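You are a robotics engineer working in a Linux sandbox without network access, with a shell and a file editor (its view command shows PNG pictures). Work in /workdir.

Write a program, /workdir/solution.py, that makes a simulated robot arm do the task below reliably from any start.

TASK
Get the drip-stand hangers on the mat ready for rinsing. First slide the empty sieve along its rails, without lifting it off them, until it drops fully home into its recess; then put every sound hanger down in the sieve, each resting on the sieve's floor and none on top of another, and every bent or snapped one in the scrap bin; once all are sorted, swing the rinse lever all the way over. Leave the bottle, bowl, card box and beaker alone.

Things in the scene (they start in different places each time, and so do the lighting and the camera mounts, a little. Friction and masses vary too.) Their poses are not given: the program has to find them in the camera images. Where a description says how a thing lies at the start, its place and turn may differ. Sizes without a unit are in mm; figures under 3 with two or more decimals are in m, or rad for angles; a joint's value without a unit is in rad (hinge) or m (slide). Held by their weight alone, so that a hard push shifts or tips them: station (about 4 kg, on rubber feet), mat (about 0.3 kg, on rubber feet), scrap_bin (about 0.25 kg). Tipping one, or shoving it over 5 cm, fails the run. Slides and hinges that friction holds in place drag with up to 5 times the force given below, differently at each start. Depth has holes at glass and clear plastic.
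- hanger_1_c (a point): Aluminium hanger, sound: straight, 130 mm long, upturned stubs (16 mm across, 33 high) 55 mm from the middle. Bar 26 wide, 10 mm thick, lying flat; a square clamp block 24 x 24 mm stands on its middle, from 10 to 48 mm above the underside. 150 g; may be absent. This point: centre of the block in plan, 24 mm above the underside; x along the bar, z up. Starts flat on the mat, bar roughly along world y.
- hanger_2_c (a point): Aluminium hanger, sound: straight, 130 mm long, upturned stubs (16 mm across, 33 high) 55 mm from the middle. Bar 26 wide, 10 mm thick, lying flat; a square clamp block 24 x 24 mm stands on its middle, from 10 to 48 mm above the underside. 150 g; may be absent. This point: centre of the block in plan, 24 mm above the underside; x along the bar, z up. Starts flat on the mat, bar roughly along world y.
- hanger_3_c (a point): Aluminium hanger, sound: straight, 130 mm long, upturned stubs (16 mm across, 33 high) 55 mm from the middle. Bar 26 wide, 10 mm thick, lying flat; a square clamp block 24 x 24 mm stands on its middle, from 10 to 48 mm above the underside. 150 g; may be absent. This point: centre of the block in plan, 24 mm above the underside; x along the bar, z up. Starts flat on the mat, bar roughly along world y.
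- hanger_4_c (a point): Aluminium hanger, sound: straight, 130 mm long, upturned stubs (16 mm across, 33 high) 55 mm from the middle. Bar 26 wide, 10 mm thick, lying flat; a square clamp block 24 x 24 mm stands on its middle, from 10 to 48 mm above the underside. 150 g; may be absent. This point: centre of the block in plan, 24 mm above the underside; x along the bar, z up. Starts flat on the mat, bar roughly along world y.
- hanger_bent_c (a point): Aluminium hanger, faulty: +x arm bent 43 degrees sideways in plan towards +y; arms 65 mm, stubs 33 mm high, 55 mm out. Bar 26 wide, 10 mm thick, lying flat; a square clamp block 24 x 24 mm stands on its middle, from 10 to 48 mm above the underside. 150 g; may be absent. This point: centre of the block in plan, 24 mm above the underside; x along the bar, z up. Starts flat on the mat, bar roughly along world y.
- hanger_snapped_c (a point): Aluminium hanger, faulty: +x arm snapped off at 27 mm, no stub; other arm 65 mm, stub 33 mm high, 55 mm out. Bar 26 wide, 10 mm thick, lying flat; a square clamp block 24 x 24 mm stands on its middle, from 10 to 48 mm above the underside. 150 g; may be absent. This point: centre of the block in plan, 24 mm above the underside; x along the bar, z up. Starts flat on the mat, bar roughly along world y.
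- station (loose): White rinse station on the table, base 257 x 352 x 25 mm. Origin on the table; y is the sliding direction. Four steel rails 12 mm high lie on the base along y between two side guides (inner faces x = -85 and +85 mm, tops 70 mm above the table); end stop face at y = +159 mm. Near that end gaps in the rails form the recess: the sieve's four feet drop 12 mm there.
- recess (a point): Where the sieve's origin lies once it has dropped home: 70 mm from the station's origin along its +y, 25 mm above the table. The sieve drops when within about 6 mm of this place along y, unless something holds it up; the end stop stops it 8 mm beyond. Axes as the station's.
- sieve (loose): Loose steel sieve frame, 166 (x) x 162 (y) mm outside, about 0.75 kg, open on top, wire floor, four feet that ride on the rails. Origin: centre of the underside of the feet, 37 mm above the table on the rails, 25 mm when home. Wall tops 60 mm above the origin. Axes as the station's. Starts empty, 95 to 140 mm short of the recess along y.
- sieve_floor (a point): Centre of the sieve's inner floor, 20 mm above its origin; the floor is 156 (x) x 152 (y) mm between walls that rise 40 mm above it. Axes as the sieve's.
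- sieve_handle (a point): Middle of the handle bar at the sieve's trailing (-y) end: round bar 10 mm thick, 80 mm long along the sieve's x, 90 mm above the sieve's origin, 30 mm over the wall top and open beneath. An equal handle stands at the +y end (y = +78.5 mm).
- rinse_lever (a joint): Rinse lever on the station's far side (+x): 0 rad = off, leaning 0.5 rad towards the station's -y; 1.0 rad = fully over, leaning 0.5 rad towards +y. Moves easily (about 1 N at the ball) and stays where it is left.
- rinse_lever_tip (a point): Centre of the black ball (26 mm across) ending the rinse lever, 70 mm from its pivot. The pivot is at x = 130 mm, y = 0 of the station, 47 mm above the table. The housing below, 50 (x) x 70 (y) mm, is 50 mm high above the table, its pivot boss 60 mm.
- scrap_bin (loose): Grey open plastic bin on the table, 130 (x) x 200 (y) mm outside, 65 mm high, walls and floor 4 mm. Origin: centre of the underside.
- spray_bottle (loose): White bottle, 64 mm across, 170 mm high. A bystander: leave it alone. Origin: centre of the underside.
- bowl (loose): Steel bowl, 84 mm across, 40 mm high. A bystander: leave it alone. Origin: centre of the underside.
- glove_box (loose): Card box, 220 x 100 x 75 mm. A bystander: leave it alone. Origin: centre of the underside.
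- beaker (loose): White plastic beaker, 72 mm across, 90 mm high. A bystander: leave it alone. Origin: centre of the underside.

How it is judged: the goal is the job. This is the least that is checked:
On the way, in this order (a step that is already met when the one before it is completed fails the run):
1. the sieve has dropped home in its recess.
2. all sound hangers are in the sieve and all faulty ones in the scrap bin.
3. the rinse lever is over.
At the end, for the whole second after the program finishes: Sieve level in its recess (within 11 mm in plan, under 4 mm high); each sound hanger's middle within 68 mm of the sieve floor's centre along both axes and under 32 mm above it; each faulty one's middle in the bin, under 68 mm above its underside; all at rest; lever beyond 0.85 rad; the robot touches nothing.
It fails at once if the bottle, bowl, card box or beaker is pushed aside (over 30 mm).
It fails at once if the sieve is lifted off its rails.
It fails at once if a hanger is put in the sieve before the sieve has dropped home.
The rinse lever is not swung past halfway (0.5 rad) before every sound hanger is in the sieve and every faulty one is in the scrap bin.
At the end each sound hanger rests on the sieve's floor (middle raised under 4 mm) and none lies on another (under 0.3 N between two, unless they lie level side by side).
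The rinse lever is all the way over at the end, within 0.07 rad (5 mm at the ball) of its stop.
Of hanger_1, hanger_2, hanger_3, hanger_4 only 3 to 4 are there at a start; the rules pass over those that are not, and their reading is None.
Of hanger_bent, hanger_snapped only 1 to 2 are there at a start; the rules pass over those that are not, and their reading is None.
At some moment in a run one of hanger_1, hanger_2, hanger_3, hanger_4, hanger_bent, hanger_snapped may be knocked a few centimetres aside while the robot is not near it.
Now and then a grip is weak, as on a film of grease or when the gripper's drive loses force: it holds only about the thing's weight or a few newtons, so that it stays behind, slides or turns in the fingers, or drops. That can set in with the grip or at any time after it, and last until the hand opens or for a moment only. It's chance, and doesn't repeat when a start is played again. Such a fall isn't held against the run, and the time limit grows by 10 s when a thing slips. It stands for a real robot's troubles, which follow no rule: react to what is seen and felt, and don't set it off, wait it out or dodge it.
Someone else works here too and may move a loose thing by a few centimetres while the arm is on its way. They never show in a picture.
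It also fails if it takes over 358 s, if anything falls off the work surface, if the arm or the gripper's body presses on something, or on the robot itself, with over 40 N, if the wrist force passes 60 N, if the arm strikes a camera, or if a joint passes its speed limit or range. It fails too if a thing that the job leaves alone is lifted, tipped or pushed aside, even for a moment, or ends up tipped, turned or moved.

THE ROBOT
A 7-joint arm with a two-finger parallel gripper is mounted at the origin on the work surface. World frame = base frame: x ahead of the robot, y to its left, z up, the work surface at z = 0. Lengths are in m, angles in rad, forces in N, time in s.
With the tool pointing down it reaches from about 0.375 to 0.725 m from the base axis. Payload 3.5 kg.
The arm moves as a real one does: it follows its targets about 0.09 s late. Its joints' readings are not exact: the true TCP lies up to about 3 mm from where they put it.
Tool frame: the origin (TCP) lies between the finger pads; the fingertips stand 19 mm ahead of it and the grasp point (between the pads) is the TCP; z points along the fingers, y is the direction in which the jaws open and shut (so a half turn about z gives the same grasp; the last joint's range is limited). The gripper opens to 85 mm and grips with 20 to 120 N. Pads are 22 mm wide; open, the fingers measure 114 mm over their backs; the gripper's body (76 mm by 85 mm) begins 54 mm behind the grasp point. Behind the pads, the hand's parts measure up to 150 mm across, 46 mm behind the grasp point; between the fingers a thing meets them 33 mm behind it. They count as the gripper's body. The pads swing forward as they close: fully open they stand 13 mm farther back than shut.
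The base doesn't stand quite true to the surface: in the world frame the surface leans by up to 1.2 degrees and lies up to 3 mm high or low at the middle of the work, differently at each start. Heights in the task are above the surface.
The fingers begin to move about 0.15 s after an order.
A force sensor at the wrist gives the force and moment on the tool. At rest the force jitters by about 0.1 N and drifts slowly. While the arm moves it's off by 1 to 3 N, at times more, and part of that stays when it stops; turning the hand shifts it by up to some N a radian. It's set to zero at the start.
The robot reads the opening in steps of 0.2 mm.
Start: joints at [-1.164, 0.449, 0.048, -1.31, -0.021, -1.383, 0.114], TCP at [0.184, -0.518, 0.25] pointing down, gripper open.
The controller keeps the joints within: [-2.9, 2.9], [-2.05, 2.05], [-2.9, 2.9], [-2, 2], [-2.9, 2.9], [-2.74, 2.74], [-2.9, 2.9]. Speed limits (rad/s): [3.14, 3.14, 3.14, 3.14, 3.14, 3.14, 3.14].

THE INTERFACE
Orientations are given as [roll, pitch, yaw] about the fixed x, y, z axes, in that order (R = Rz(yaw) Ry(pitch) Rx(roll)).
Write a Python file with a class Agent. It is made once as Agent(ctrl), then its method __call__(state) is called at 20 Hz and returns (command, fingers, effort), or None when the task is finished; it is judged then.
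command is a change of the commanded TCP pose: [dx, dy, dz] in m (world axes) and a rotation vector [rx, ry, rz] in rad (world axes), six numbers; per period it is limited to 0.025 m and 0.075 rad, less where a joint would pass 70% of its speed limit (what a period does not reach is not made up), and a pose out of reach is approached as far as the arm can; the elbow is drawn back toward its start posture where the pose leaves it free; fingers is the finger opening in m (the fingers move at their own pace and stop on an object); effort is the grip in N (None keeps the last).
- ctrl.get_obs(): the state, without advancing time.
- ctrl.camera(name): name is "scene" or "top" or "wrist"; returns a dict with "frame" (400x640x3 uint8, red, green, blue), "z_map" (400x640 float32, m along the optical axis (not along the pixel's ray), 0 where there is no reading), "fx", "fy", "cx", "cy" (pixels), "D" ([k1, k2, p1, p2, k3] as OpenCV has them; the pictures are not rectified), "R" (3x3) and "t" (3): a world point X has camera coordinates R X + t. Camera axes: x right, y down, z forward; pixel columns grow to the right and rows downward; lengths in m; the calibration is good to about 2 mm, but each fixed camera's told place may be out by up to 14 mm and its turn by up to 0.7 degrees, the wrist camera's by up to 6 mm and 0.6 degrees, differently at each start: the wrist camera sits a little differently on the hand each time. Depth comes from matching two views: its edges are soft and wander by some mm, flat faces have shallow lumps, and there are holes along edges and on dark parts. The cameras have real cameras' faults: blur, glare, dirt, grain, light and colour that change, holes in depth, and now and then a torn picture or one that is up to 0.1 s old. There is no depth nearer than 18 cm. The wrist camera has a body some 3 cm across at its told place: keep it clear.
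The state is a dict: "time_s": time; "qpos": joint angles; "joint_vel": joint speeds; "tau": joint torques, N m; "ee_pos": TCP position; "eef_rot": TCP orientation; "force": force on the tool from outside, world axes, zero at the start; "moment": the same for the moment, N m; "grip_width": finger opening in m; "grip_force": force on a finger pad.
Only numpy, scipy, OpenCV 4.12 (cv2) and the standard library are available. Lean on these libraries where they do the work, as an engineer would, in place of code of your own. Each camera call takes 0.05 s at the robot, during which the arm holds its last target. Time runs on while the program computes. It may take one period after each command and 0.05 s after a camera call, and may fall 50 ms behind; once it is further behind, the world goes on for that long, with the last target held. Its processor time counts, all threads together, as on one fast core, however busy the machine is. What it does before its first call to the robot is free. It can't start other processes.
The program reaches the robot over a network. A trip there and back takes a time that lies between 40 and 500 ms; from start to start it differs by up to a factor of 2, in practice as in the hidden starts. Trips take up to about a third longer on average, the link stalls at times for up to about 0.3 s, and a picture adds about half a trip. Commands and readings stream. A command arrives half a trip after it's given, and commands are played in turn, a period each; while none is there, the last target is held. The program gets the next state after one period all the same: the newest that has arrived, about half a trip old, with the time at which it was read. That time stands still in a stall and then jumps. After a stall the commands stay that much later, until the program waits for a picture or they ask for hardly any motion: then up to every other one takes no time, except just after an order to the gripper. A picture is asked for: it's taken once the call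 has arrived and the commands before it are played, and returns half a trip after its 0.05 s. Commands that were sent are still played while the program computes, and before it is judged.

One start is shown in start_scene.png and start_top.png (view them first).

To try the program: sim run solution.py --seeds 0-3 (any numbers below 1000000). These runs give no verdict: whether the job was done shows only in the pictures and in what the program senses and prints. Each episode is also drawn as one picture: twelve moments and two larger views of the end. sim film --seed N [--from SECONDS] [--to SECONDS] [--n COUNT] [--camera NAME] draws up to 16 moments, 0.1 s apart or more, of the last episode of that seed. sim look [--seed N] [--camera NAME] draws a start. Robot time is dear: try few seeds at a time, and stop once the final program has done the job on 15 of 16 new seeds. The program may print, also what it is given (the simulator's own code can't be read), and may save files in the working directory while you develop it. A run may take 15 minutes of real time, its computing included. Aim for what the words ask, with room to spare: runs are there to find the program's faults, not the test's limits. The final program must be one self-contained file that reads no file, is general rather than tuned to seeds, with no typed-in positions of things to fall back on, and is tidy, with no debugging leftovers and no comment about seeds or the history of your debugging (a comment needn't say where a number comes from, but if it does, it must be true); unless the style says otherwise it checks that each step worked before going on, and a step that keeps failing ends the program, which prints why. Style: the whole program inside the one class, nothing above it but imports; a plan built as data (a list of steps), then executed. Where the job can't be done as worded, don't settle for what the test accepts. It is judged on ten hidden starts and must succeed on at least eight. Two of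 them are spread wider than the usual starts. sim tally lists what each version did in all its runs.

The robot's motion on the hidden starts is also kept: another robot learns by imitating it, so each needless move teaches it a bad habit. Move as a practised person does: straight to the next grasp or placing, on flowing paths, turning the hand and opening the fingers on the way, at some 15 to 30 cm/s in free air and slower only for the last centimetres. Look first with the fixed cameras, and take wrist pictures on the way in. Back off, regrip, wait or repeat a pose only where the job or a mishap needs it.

View /workdir/start_scene.png

View /workdir/start_top.png

```bash
cd /workdir; ls -la; sim --help; nproc; python3 -c "import sys,numpy,scipy,cv2;print(sys.version,numpy.__version__,scipy.__version__)"
```

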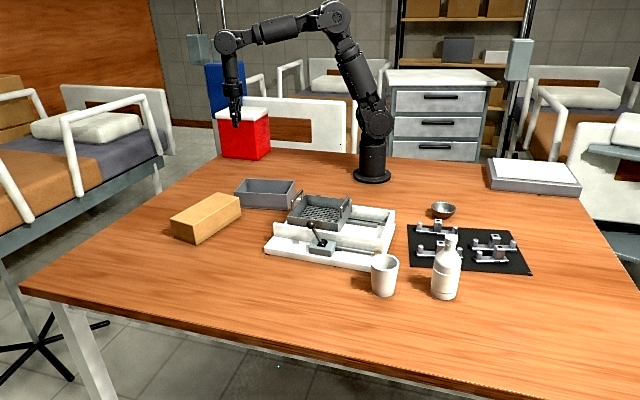

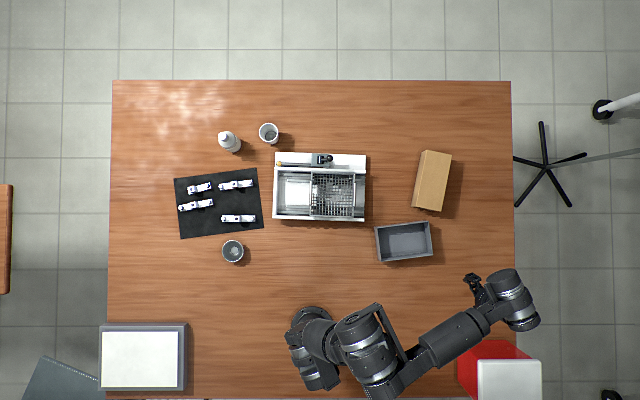

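```text
total 804
drwxr-xr-x  3 agent agent   4096 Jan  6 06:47 .
drwxr-xr-x 23 root  root    4096 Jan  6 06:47 ..
drwxr-xr-x  2 agent agent   4096 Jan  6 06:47 pics
-rw-r--r--  1 agent agent 423008 Jan  1  1970 start_scene.png
-rw-r--r--  1 agent agent 382111 Jan  1  1970 start_top.png
usage: sim [-h] {run,look,film,tally} ...

positional arguments:
  {run,look,film,tally}

options:
  -h, --help            show this help message and exit
4
3.13.15 (main, Aug  5 2026, 12:25:43) [GCC 15.3.0] 2.3.5 1.16.1
```

```bash
cd /workdir; for c in run look film tally; do sim $c --help; done; ls pics
mkdir -p dev; cat > dev/grab.py <<'E'
import numpy as np, pickle, time
class Agent:
    def __init__(s,ctrl):
        s.c=ctrl
        o=ctrl.get_obs(); print(o)
        d={'obs':o}
        for n in ('top','scene','wrist'):
            d[n]=[ctrl.camera(n) for _ in range(2)]
            print(n,{k:v for k,v in d[n][0].items() if k not in('frame','z_map')}, ctrl.get_obs()['time_s'])
        import os,glob
        pickle.dump(d,open('/workdir/dev/g%d.pkl'%int(time.time()*1000),'wb'))
    def __call__(s,st): return None
E
time sim run dev/grab.py --seeds 0-0; ls dev pics
```

```text
usage: sim run [-h] [--seeds SEEDS] [--film] program

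positional arguments:
  program

options:
  -h, --help     show this help message and exit
  --seeds SEEDS
  --film
usage: sim look [-h] [--seed SEED] [--camera CAMERA]

options:
  -h, --help       show this help message and exit
  --seed SEED
  --camera CAMERA
usage: sim film [-h] [--seed SEED] [--from START] [--to STOP] [--n N]
                [--camera CAMERA]

options:
  -h, --help       show this help message and exit
  --seed SEED
  --from START
  --to STOP
  --n N
  --camera CAMERA
usage: sim tally [-h] [program]

positional arguments:
  program

options:
  -h, --help  show this help message and exit
seed 0: ran (4.07 s)
  peaks (forces smoothed over 0.04 s; joint_speed as a share of its limit): {'wrist_N': 0.11, 'joint_speed': 0.0}
  printed:
    {'time_s': 0.0, 'qpos': array([-1.16159966,  0.44893961,  0.05046926, -1.31236062, -0.01756312,
           -1.38494804,  0.11450234]), 'joint_vel': array([-1.41271869e-03, -1.33917307e-03, -1.54322728e-03, -9.37276091e-05,
            1.25320771e-03,  4.04943489e-03,  2.67757586e-04]), 'tau': array([-1.90319361e-01, -3.96627520e+01, -2.22427948e+00,  1.40465828e+01,
           -1.27702400e+00,  1.71904402e-02,  1.95528928e-02]), 'ee_pos': array([ 0.18642336, -0.5159642 ,  0.24906002]), 'eef_rot': array([-3.13744357,  0.00461789, -1.22729921]), 'force': array([0., 0., 0.]), 'moment': array([-0.00326239, -0.00211023, -0.00490715]), 'grip_force': 0.0, 'grip_width': 0.085355}
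    top {'fx': 366.18, 'fy': 366.23, 'cx': 321.49, 'cy': 195.12, 'D': array([-0.03299,  0.0374 ,  0.00034, -0.00014, -0.01302]), 'R': array([[ 0.00542196, -0.99990775, -0.01245379],
           [-0.99826192, -0.00468134, -0.05874714],
           [ 0.05868342,  0.01275067, -0.99819521]]), 't': array([-0.05039067,  0.53077152,  1.42779845])} 0.8167
    scene {'fx': 387.23, 'fy': 386.7, 'cx': 327.84, 'cy': 204.24, 'D': array([0., 0., 0., 0., 0.]), 'R': array([[-0.27827743,  0.96018678,  0.02455638],
           [ 0.44040805,  0.15027416, -0.88513187],
           [-0.85358211, -0.23549739, -0.46469189]]), 't': array([ 0.19045479, -0.1272387 ,  1.67324335])} 1.725
    wrist {'fx': 492.14, 'fy': 492.14, 'cx': 316.42, 'cy': 177.2, 'D': array([0., 0., 0., 0., 0.]), 'R': array([[-0.94173665, -0.33632562, -0.00414318],
           [-0.32047015,  0.89346366,  0.31467692],
           [-0.10213213,  0.29767055, -0.9491898 ]]), 't': array([-0.01344059,  0.47983573,  0.5510185 ])} 2.6417
1 run
dev:
g1799218068743.pkl
grab.py

pics:

real	0m7.689s
user	0m0.020s
sys	0m0.013s
```

```bash
cd /workdir; mv dev/g1*.pkl dev/s0.pkl; for i in 1 2 3 4 5 6 7; do sim run dev/grab.py --seeds $i-$i | grep -E "seed|^    (top|wrist)|'t'" | cut -c1-200| tail -4; mv dev/g1*.pkl dev/s$i.pkl; done; ls pics .; sim tally
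```

```text
           [ 0.04570384, -0.01558269, -0.99883349]]), 't': array([-0.05475209,  0.52304444,  1.40684692])} 0.6917
           [-0.83992255, -0.26979568, -0.4708932 ]]), 't': array([ 0.21842045, -0.17259125,  1.65689912])} 1.4833
    wrist {'fx': 492.14, 'fy': 492.14, 'cx': 316.42, 'cy': 177.2, 'D': array([0., 0., 0., 0., 0.]), 'R': array([[-0.94291572, -0.33302985, -0.00102795],
           [-0.1026343 ,  0.2935247 , -0.95042593]]), 't': array([-0.01541507,  0.48242521,  0.55075018])} 2.3667
           [ 0.06289101,  0.04223092, -0.99712651]]), 't': array([-0.01840797,  0.52471284,  1.40953989])} 0.6833
           [-0.84713301, -0.25216092, -0.46773982]]), 't': array([ 0.18411492, -0.12889006,  1.64399151])} 1.4833
    wrist {'fx': 492.14, 'fy': 492.14, 'cx': 316.42, 'cy': 177.2, 'D': array([0., 0., 0., 0., 0.]), 'R': array([[-9.41494105e-01, -3.37028408e-01, -8.38386470e-04],
           [-1.04669194e-01,  2.94757786e-01, -9.49822198e-01]]), 't': array([-0.01561449,  0.48108089,  0.55142415])} 2.3
           [ 0.04505126,  0.00580959, -0.99896778]]), 't': array([-0.06935764,  0.5035746 ,  1.44543002])} 0.6167
           [-0.83847209, -0.27941871, -0.46785653]]), 't': array([ 0.2230874 , -0.1283476 ,  1.65380848])} 1.3667
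    wrist {'fx': 492.14, 'fy': 492.14, 'cx': 316.42, 'cy': 177.2, 'D': array([0., 0., 0., 0., 0.]), 'R': array([[-0.94174465, -0.33629424, -0.00481635],
           [-0.09941959,  0.29203387, -0.95122656]]), 't': array([-0.01292922,  0.48427078,  0.5496212 ])} 2.1417
           [ 4.63109248e-02, -2.15386750e-03, -9.98924751e-01]]), 't': array([-0.03698593,  0.53893206,  1.42932239])} 0.8417
           [-0.87288378, -0.2626057 , -0.41123247]]), 't': array([ 0.198589  , -0.0623928 ,  1.68836525])} 1.7583
    wrist {'fx': 492.14, 'fy': 492.14, 'cx': 316.42, 'cy': 177.2, 'D': array([0., 0., 0., 0., 0.]), 'R': array([[-9.42844014e-01, -3.33233095e-01, -9.32508933e-04],
           [-1.03357724e-01,  2.95096635e-01, -9.49860599e-01]]), 't': array([-0.0155386 ,  0.48225333,  0.55037073])} 2.6
           [ 0.05227625,  0.01140194, -0.99856757]]), 't': array([-0.05177685,  0.52015102,  1.43349215])} 0.7917
           [-0.85354304, -0.26942338, -0.4459544 ]]), 't': array([ 0.22814734, -0.10763721,  1.68464537])} 1.475
    wrist {'fx': 492.14, 'fy': 492.14, 'cx': 316.42, 'cy': 177.2, 'D': array([0., 0., 0., 0., 0.]), 'R': array([[-0.94171321, -0.33639253, -0.00403734],
           [-0.10251823,  0.29838329, -0.94892435]]), 't': array([-0.01350891,  0.47925434,  0.55131282])} 2.2167
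           [ 0.06341594, -0.01022286, -0.99793482]]), 't': array([-0.07438124,  0.54054394,  1.40297925])} 0.6083
           [-0.85011909, -0.26487724, -0.45512369]]), 't': array([ 0.20658332, -0.12851442,  1.68421538])} 1.4083
    wrist {'fx': 492.14, 'fy': 492.14, 'cx': 316.42, 'cy': 177.2, 'D': array([0., 0., 0., 0., 0.]), 'R': array([[-0.94303332, -0.33267219, -0.00416906],
           [-0.10087337,  0.29784429, -0.9492699 ]]), 't': array([-0.01346838,  0.48001952,  0.55092621])} 2.1083
           [ 0.08966189,  0.03041029, -0.99550789]]), 't': array([-0.0486174 ,  0.53088383,  1.39889463])} 1.0
           [-0.84771363, -0.24825418, -0.46877656]]), 't': array([ 0.1909553 , -0.14417599,  1.63492305])} 2.15
    wrist {'fx': 492.14, 'fy': 492.14, 'cx': 316.42, 'cy': 177.2, 'D': array([0., 0., 0., 0., 0.]), 'R': array([[-9.41505220e-01, -3.36997942e-01, -5.54487925e-04],
           [-1.05633547e-01,  2.96680771e-01, -9.49116470e-01]]), 't': array([-0.01567199,  0.48059507,  0.5512062 ])} 3.2833
.:
dev
pics
start_scene.png
start_top.png

pics:
version 1, dev/grab.py: 8 runs, on seeds 0-7; peak wrist force 0 N, highest fall 0 mm, largest shift of a thing to be left alone 0 mm
The program as it stands hasn't run.
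```

```bash
cd /workdir/dev; cat > v.py <<'E'
import pickle,numpy as np,cv2
def cloud(c):
    K=np.array([[c['fx'],0,c['cx']],[0,c['fy'],c['cy']],[0,0,1]])
    u,v=np.meshgrid(np.arange(640),np.arange(400))
    n=cv2.undistortPoints(np.stack([u,v],-1).reshape(-1,1,2).astype(np.float32),K,np.array(c['D'])).reshape(400,640,2)
    P=np.dstack([n,np.ones((400,640))])*c['z_map'][...,None]
    return (P-c['t'])@c['R']
if __name__=='__main__':
  rows=[]
  for i in range(8):
    d=pickle.load(open(f's{i}.pkl','rb')); c=d['top'][0]
    X=cloud(c); h=np.clip((X[...,2]+.02)/.12,0,1)
    hm=cv2.applyColorMap((h*255).astype(np.uint8),cv2.COLORMAP_TURBO); hm[c['z_map']==0]=0
    im=np.hstack([c['frame'][100:300,140:500,::-1],hm[100:300,140:500]])
    rows.append(cv2.resize(im,None,fx=2.5,fy=2.5,interpolation=cv2.INTER_CUBIC))
  cv2.imwrite('a.png',np.vstack(rows[:4]));cv2.imwrite('b.png',np.vstack(rows[4:]))
  d=pickle.load(open(f's0.pkl','rb'))
  from scipy.spatial.transform import Rotation as Ro
  for i in range(8):
    d=pickle.load(open(f's{i}.pkl','rb'));c=d['wrist'][0];o=d['obs'];Rt=Ro.from_euler('xyz',o['eef_rot']).as_matrix()
    print(Rt.T@(-c['R'].T@c['t']-o['ee_pos']), (c['R']@Rt).round(3).tolist())
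  for n in('top','scene'):print(-d[n][0]['R'].T@d[n][0]['t'])
  cv2.imwrite('w.png',d['wrist'][0]['frame'][...,::-1])
E
python3 v.py
```

View /workdir/dev/a.png

View /workdir/dev/b.png

View /workdir/dev/w.png

```text
[ 0.07967068  0.0165386  -0.1233511 ] [[-0.0, 1.0, -0.0], [-0.951, -0.0, -0.31], [-0.31, -0.0, 0.951]]
[ 0.0796887   0.01653098 -0.12338741] [[-0.0, 1.0, -0.0], [-0.951, -0.0, -0.31], [-0.31, -0.0, 0.951]]
[ 0.07968715  0.01652922 -0.12337504] [[-0.0, 1.0, 0.0], [-0.951, -0.0, -0.31], [-0.31, -0.0, 0.951]]
[ 0.07968746  0.0165508  -0.12338367] [[-0.0, 1.0, -0.0], [-0.951, -0.0, -0.31], [-0.31, -0.0, 0.951]]
[ 0.07968108  0.01653553 -0.12335256] [[-0.0, 1.0, -0.0], [-0.951, -0.0, -0.31], [-0.31, -0.0, 0.951]]
[ 0.07967877  0.016496   -0.12334621] [[-0.0, 1.0, 0.0], [-0.951, -0.0, -0.31], [-0.31, -0.0, 0.951]]
[ 0.07966928  0.016522   -0.12334451] [[-0.0, 1.0, 0.0], [-0.951, -0.0, -0.31], [-0.31, -0.0, 0.951]]
[ 0.07969806  0.01655859 -0.1233694 ] [[-0.0, 1.0, -0.0], [-0.951, -0.0, -0.31], [-0.31, 0.0, 0.951]]
[ 0.40465393 -0.07460559  1.43937371]
[1.50413489 0.24039929 0.64032058]
```

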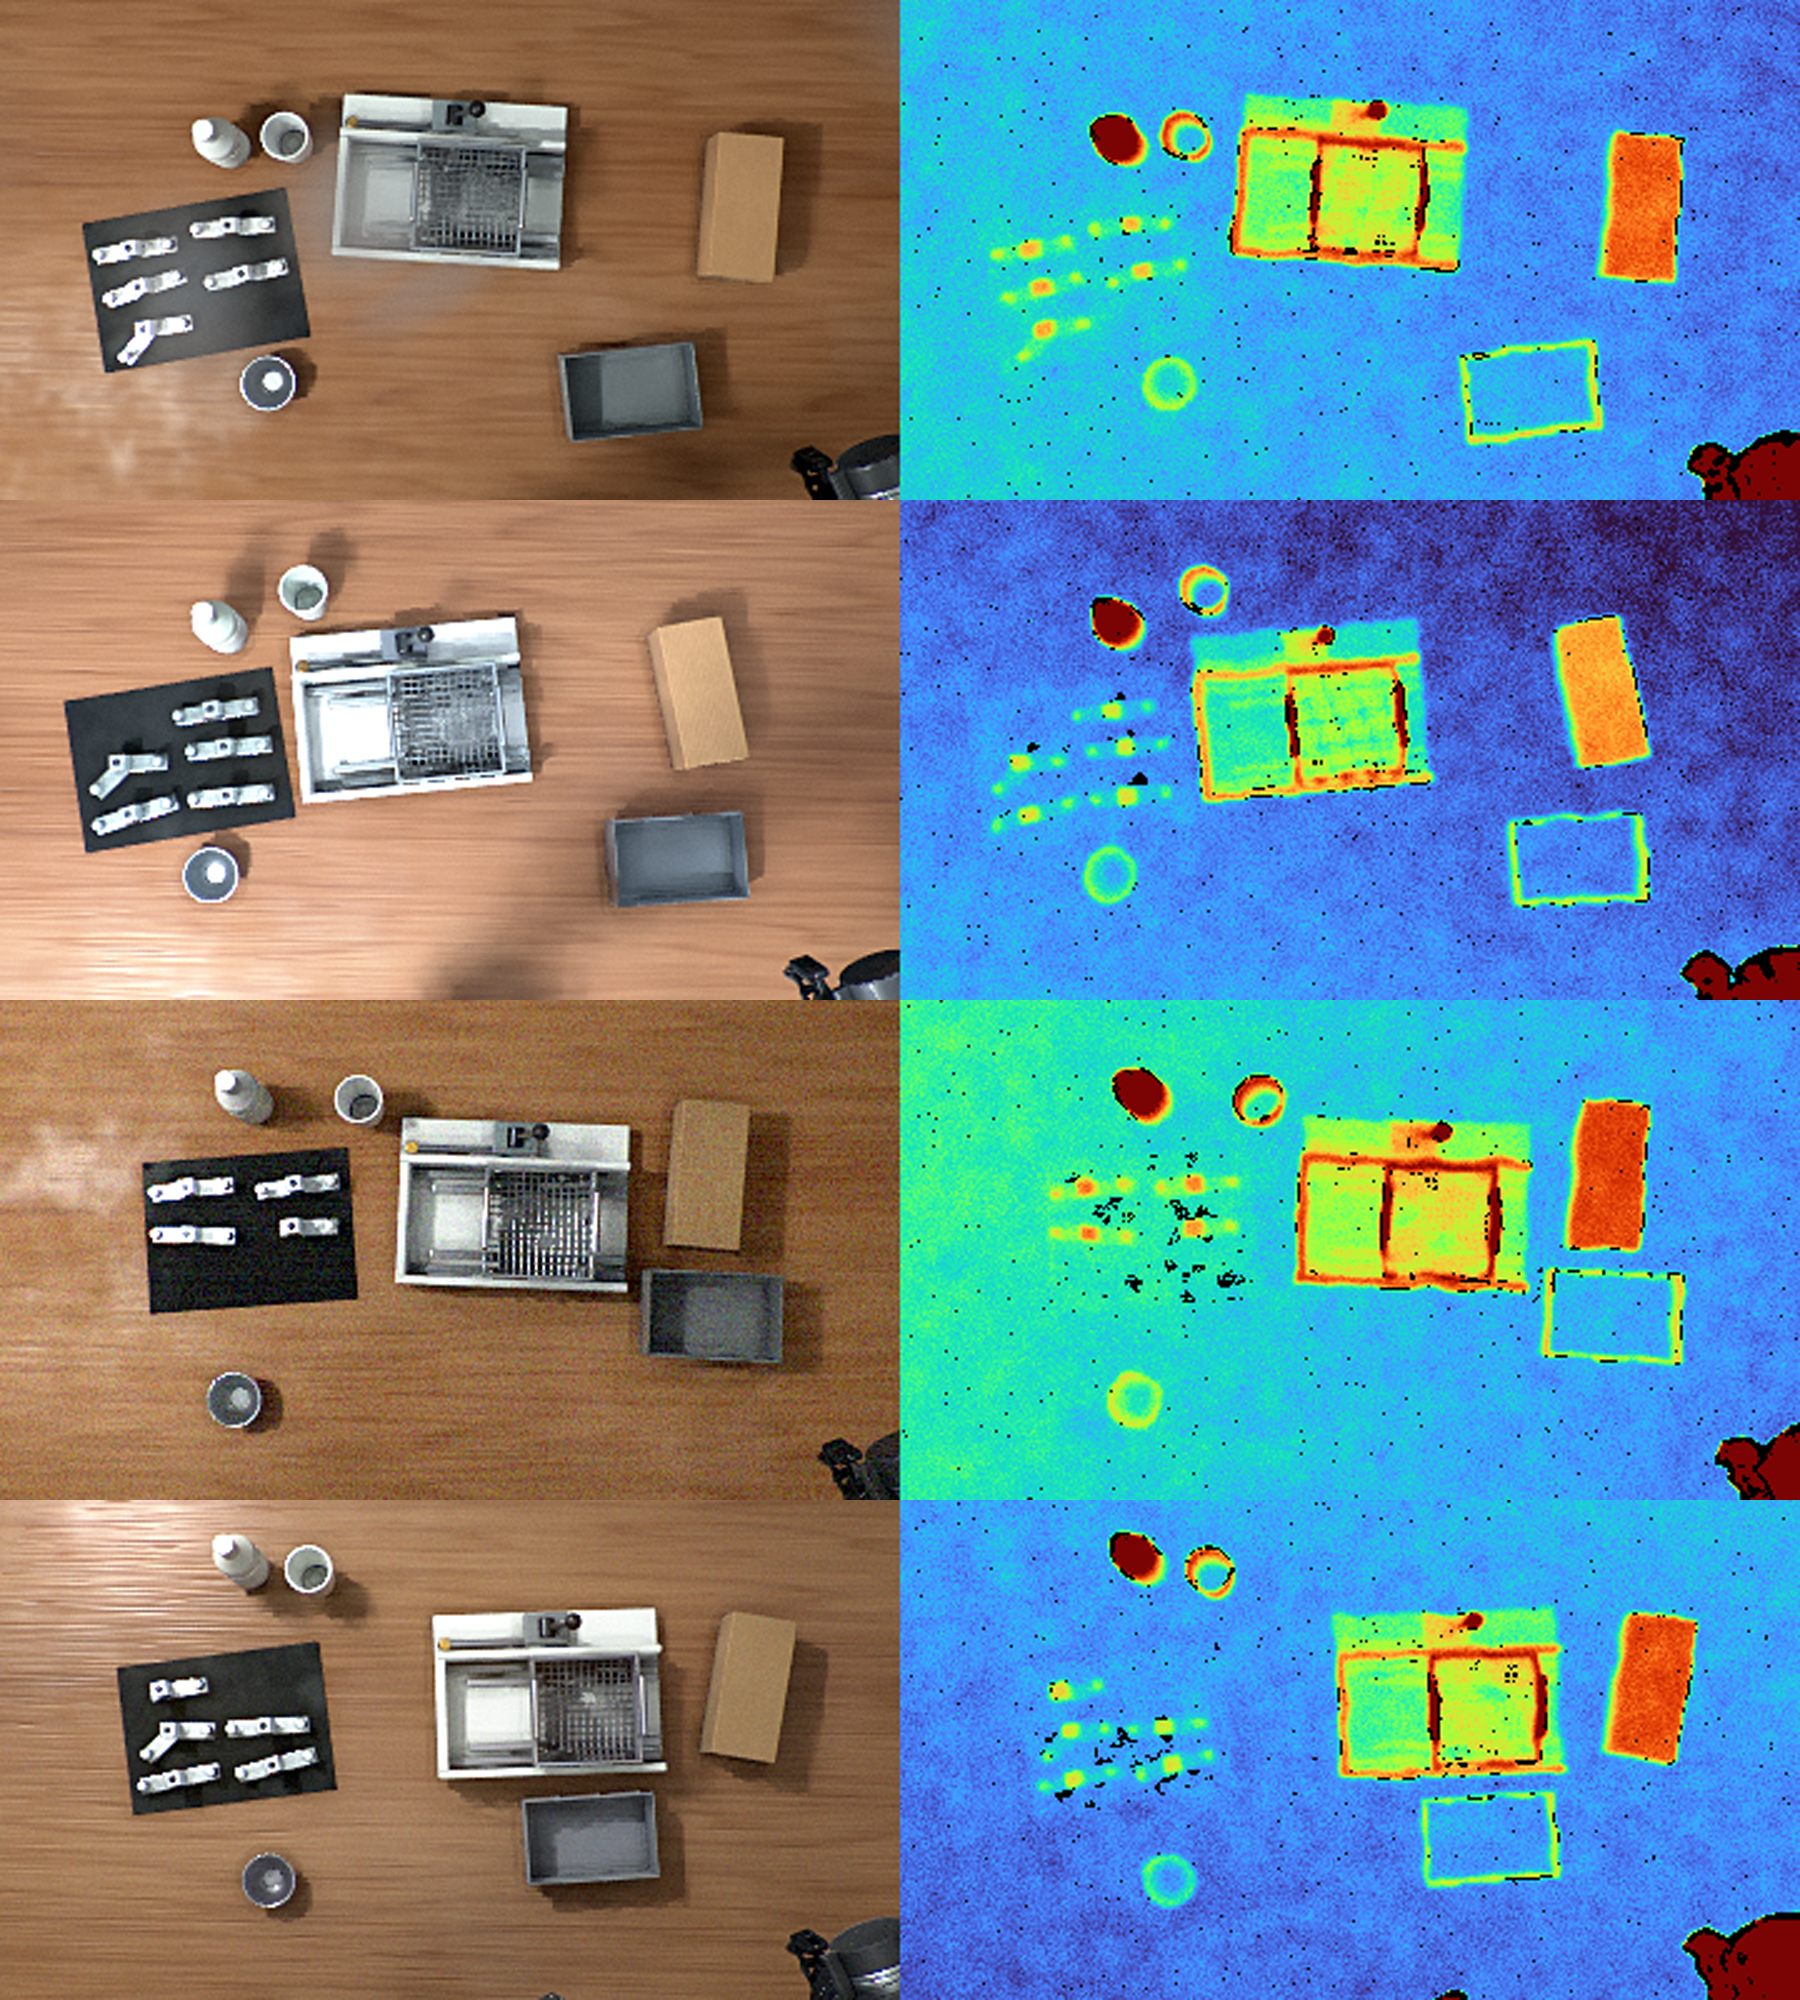

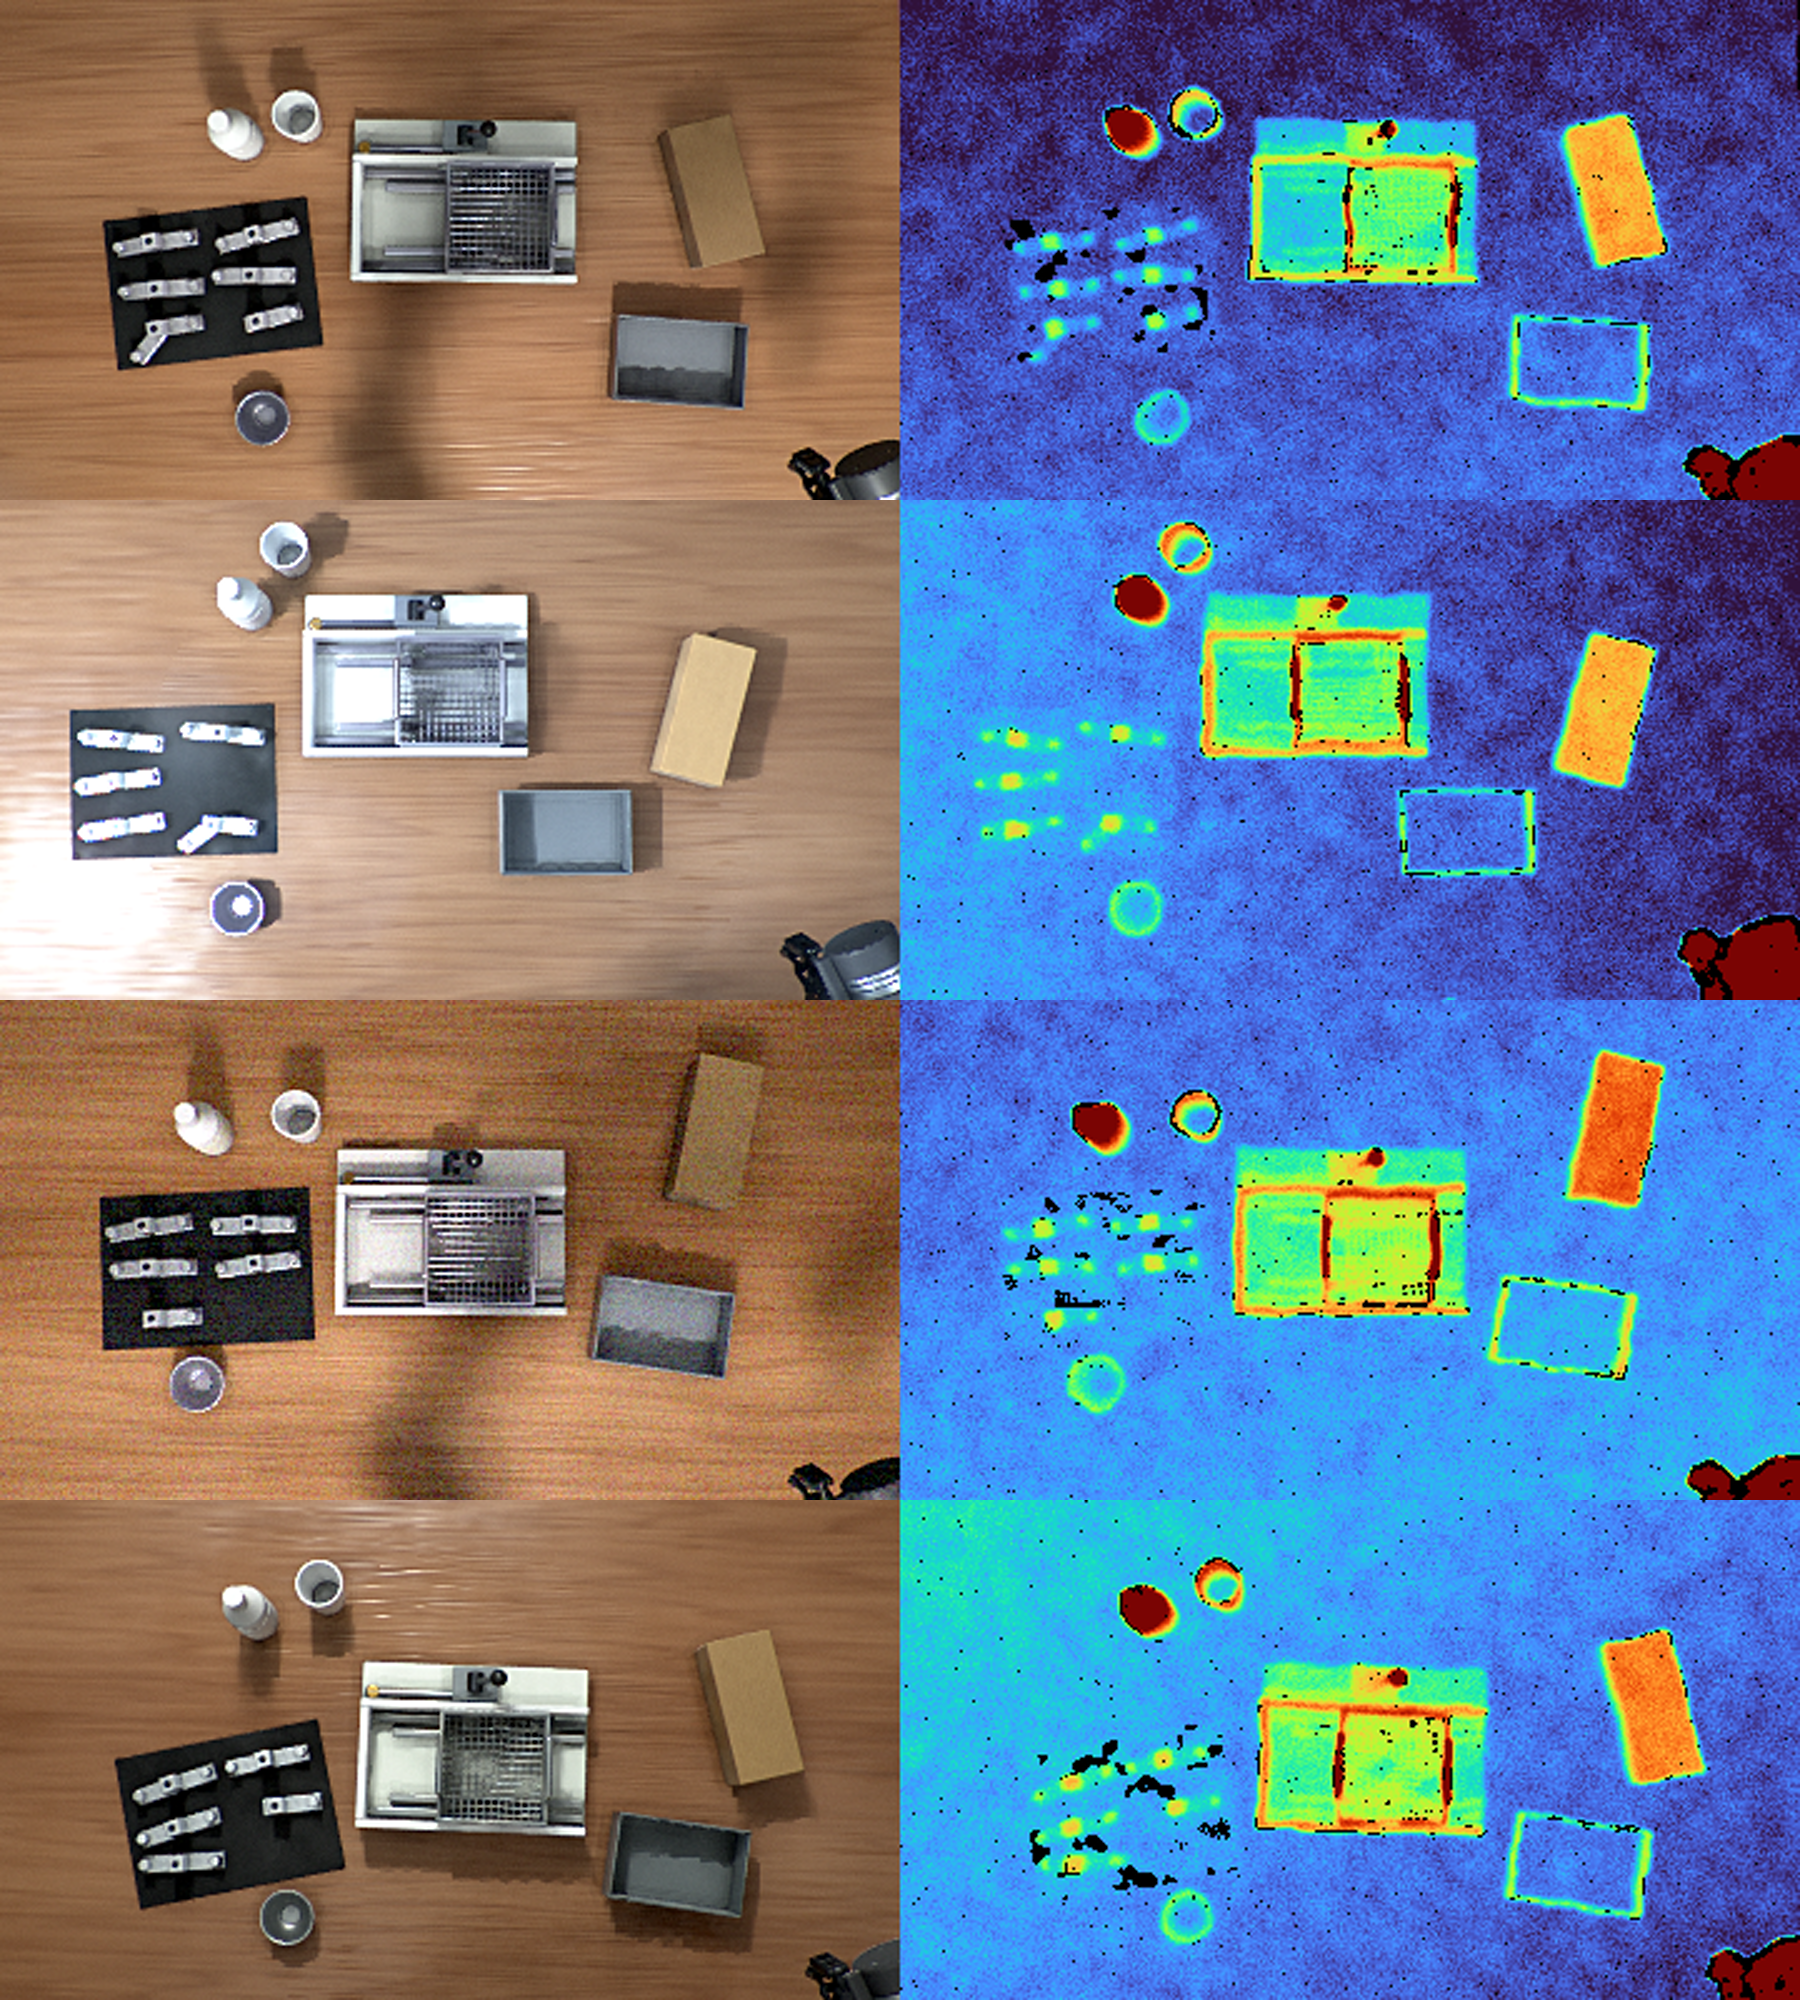

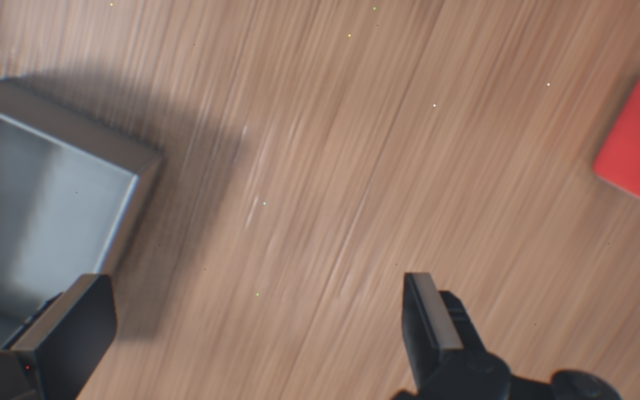

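```bash
cd /workdir/dev; cat > ex.py <<'E'
import numpy as np, pickle, time
from scipy.spatial.transform import Rotation as Ro
class Agent:
    def __init__(s,ctrl):
        s.c=ctrl; s.st=ctrl.get_obs(); s.p=s.st['ee_pos'].copy(); s.R=Ro.from_euler('xyz',s.st['eef_rot']); s.w=.085
        s.log=[]; s.pics=[]; s.g=s.run()
    def __call__(s,st):
        s.st=st; s.log.append((st,s.p.copy(),s.w)); return next(s.g,None)
    def go(s,p,yaw,tilt=0):
        p=np.array(p);R=Ro.from_euler('xyz',[np.pi,-tilt,yaw]); p0=s.p.copy(); rv=(R*s.R.inv()).as_rotvec()
        n=int(max(np.linalg.norm(p-p0)/.2,np.linalg.norm(rv)/.7,.5)*20); u0=0
        for i in range(1,n+1):
            u=.5-.5*np.cos(np.pi*i/n); d=(p-p0)*(u-u0); s.p=s.p+d
            yield np.r_[d,rv*(u-u0)],s.w,30
            u0=u
        s.R=R
        for i in range(5): yield np.zeros(6),s.w,30
    def pic(s):
        c=s.c.camera('wrist'); s.pics.append((c,s.c.get_obs())); o=s.pics[-1][1]; print(s.p,o['ee_pos']-s.p,o['qpos'].round(2),o['force'].round(1),o['time_s'])
    def run(s):
        s.pic()
        yield from s.go([.56,-.1,.22],0); s.pic()
        s.w=.03
        yield from s.go([.56,-.13,.19],0); s.pic()
        s.w=.05
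        yield from s.go([.56,.07,.19],0); s.pic()
        yield from s.go([.5,.3,.17],0); s.pic()
        yield from s.go([.45,.42,.14],0); s.pic()
        yield from s.go([.55,.3,.17],0,.3); s.pic()
        yield from s.go([.5,.3,.17],1.57); s.pic()
        yield from s.go([.5,.3,.17],-1.57); s.pic()
        yield from s.go([.45,0,.19],0)
        s.w=.024
        yield from s.go([.34,-.3,.17],0); s.pic()
        pickle.dump((s.pics,s.log),open('/workdir/dev/ex.pkl','wb'))
E
cd ..; sim run dev/ex.py --seeds 0-0; cd dev; cat > v2.py <<'E'
from v import *
pics,log=pickle.load(open('ex.pkl','rb'))
rows=[]
for c,o in pics[1:]:
    X=cloud(c); h=np.clip((X[...,2]+.02)/.15,0,1)
    hm=cv2.applyColorMap((h*255).astype(np.uint8),cv2.COLORMAP_TURBO); hm[c['z_map']==0]=0
    rows.append(np.hstack([c['frame'][...,::-1],hm]))
cv2.imwrite('a.png',np.vstack(rows[:4]));cv2.imwrite('b.png',np.vstack([rows[4],rows[5],rows[6],rows[8]]))
cv2.imwrite('w.png',np.vstack([np.hstack([pickle.load(open(f's{i+j}.pkl','rb'))['wrist'][0]['frame'][200:,:,::-1] for j in (0,1)]) for i in (0,2,4,6)]))
E
python3 v2.py
```

View /workdir/dev/a.png

View /workdir/dev/b.png

View /workdir/dev/w.png

```text
seed 0: ran (26.35 s)
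  peaks (forces smoothed over 0.04 s; joint_speed as a share of its limit): {'wrist_N': 3.12, 'joint_speed': 0.47}
  printed:
    [ 0.18642336 -0.5159642   0.24906002] [-1.30757353e-05 -9.70332895e-06  2.12413408e-05] [-1.16  0.45  0.05 -1.31 -0.02 -1.38  0.11] [-0.1 -0.   0.1] 0.325
    [ 0.56 -0.1   0.22] [-0.00256931 -0.00254289  0.00126858] [-0.28  0.46  0.3  -1.37 -0.14 -1.32  0.02] [-4.  -1.6 -0.2] 3.8667
    [ 0.56 -0.13  0.19] [-0.002253   -0.00018207  0.00082736] [-0.28  0.5   0.23 -1.39 -0.12 -1.26 -0.05] [-4.2 -1.9 -0.1] 5.1167
    [0.56 0.07 0.19] [-0.00245489 -0.00266141  0.00124398] [ 0.09  0.48  0.2  -1.42 -0.1  -1.24  0.3 ] [-3.8 -1.5 -0.1] 6.8417
    [0.5  0.3  0.17] [-0.00244757 -0.00260305  0.00125079] [ 0.51  0.54  0.19 -1.38 -0.11 -1.23  0.72] [-3.6 -1.6 -0.1] 8.7833
    [0.45 0.42 0.14] [-0.00225326 -0.00254647  0.00135309] [ 0.73  0.65  0.19 -1.29 -0.13 -1.21  0.93] [-3.9 -1.5  0.1] 10.1667
    [0.55 0.3  0.17] [-0.00330236 -0.00143686  0.00098751] [ 0.68  0.52 -0.01 -1.51 -0.24 -0.89  0.81] [-3.4 -1.9 -0.6] 11.6583
    [0.5  0.3  0.17] [-0.00263193 -0.00242761  0.0012621 ] [ 0.45  0.53  0.27 -1.4  -0.14 -1.22 -0.83] [-2.6 -6.4 -0.1] 14.6833
    [0.5  0.3  0.17] [-0.00237681 -0.00237414  0.00124759] [ 0.74  0.63 -0.18 -1.27  0.11 -1.25  2.13] [ 1.1 -0.3  0.1] 19.9167
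    [ 0.34 -0.3   0.17] [-0.00171801 -0.00147857  0.00090977] [-0.45  0.34 -0.2  -1.72  0.08 -1.08 -0.67] [-3.8 -1.4  0.1] 24.8833
seed 0 drawn, picture: /workdir/pics/film_9_0.png
1 run
```

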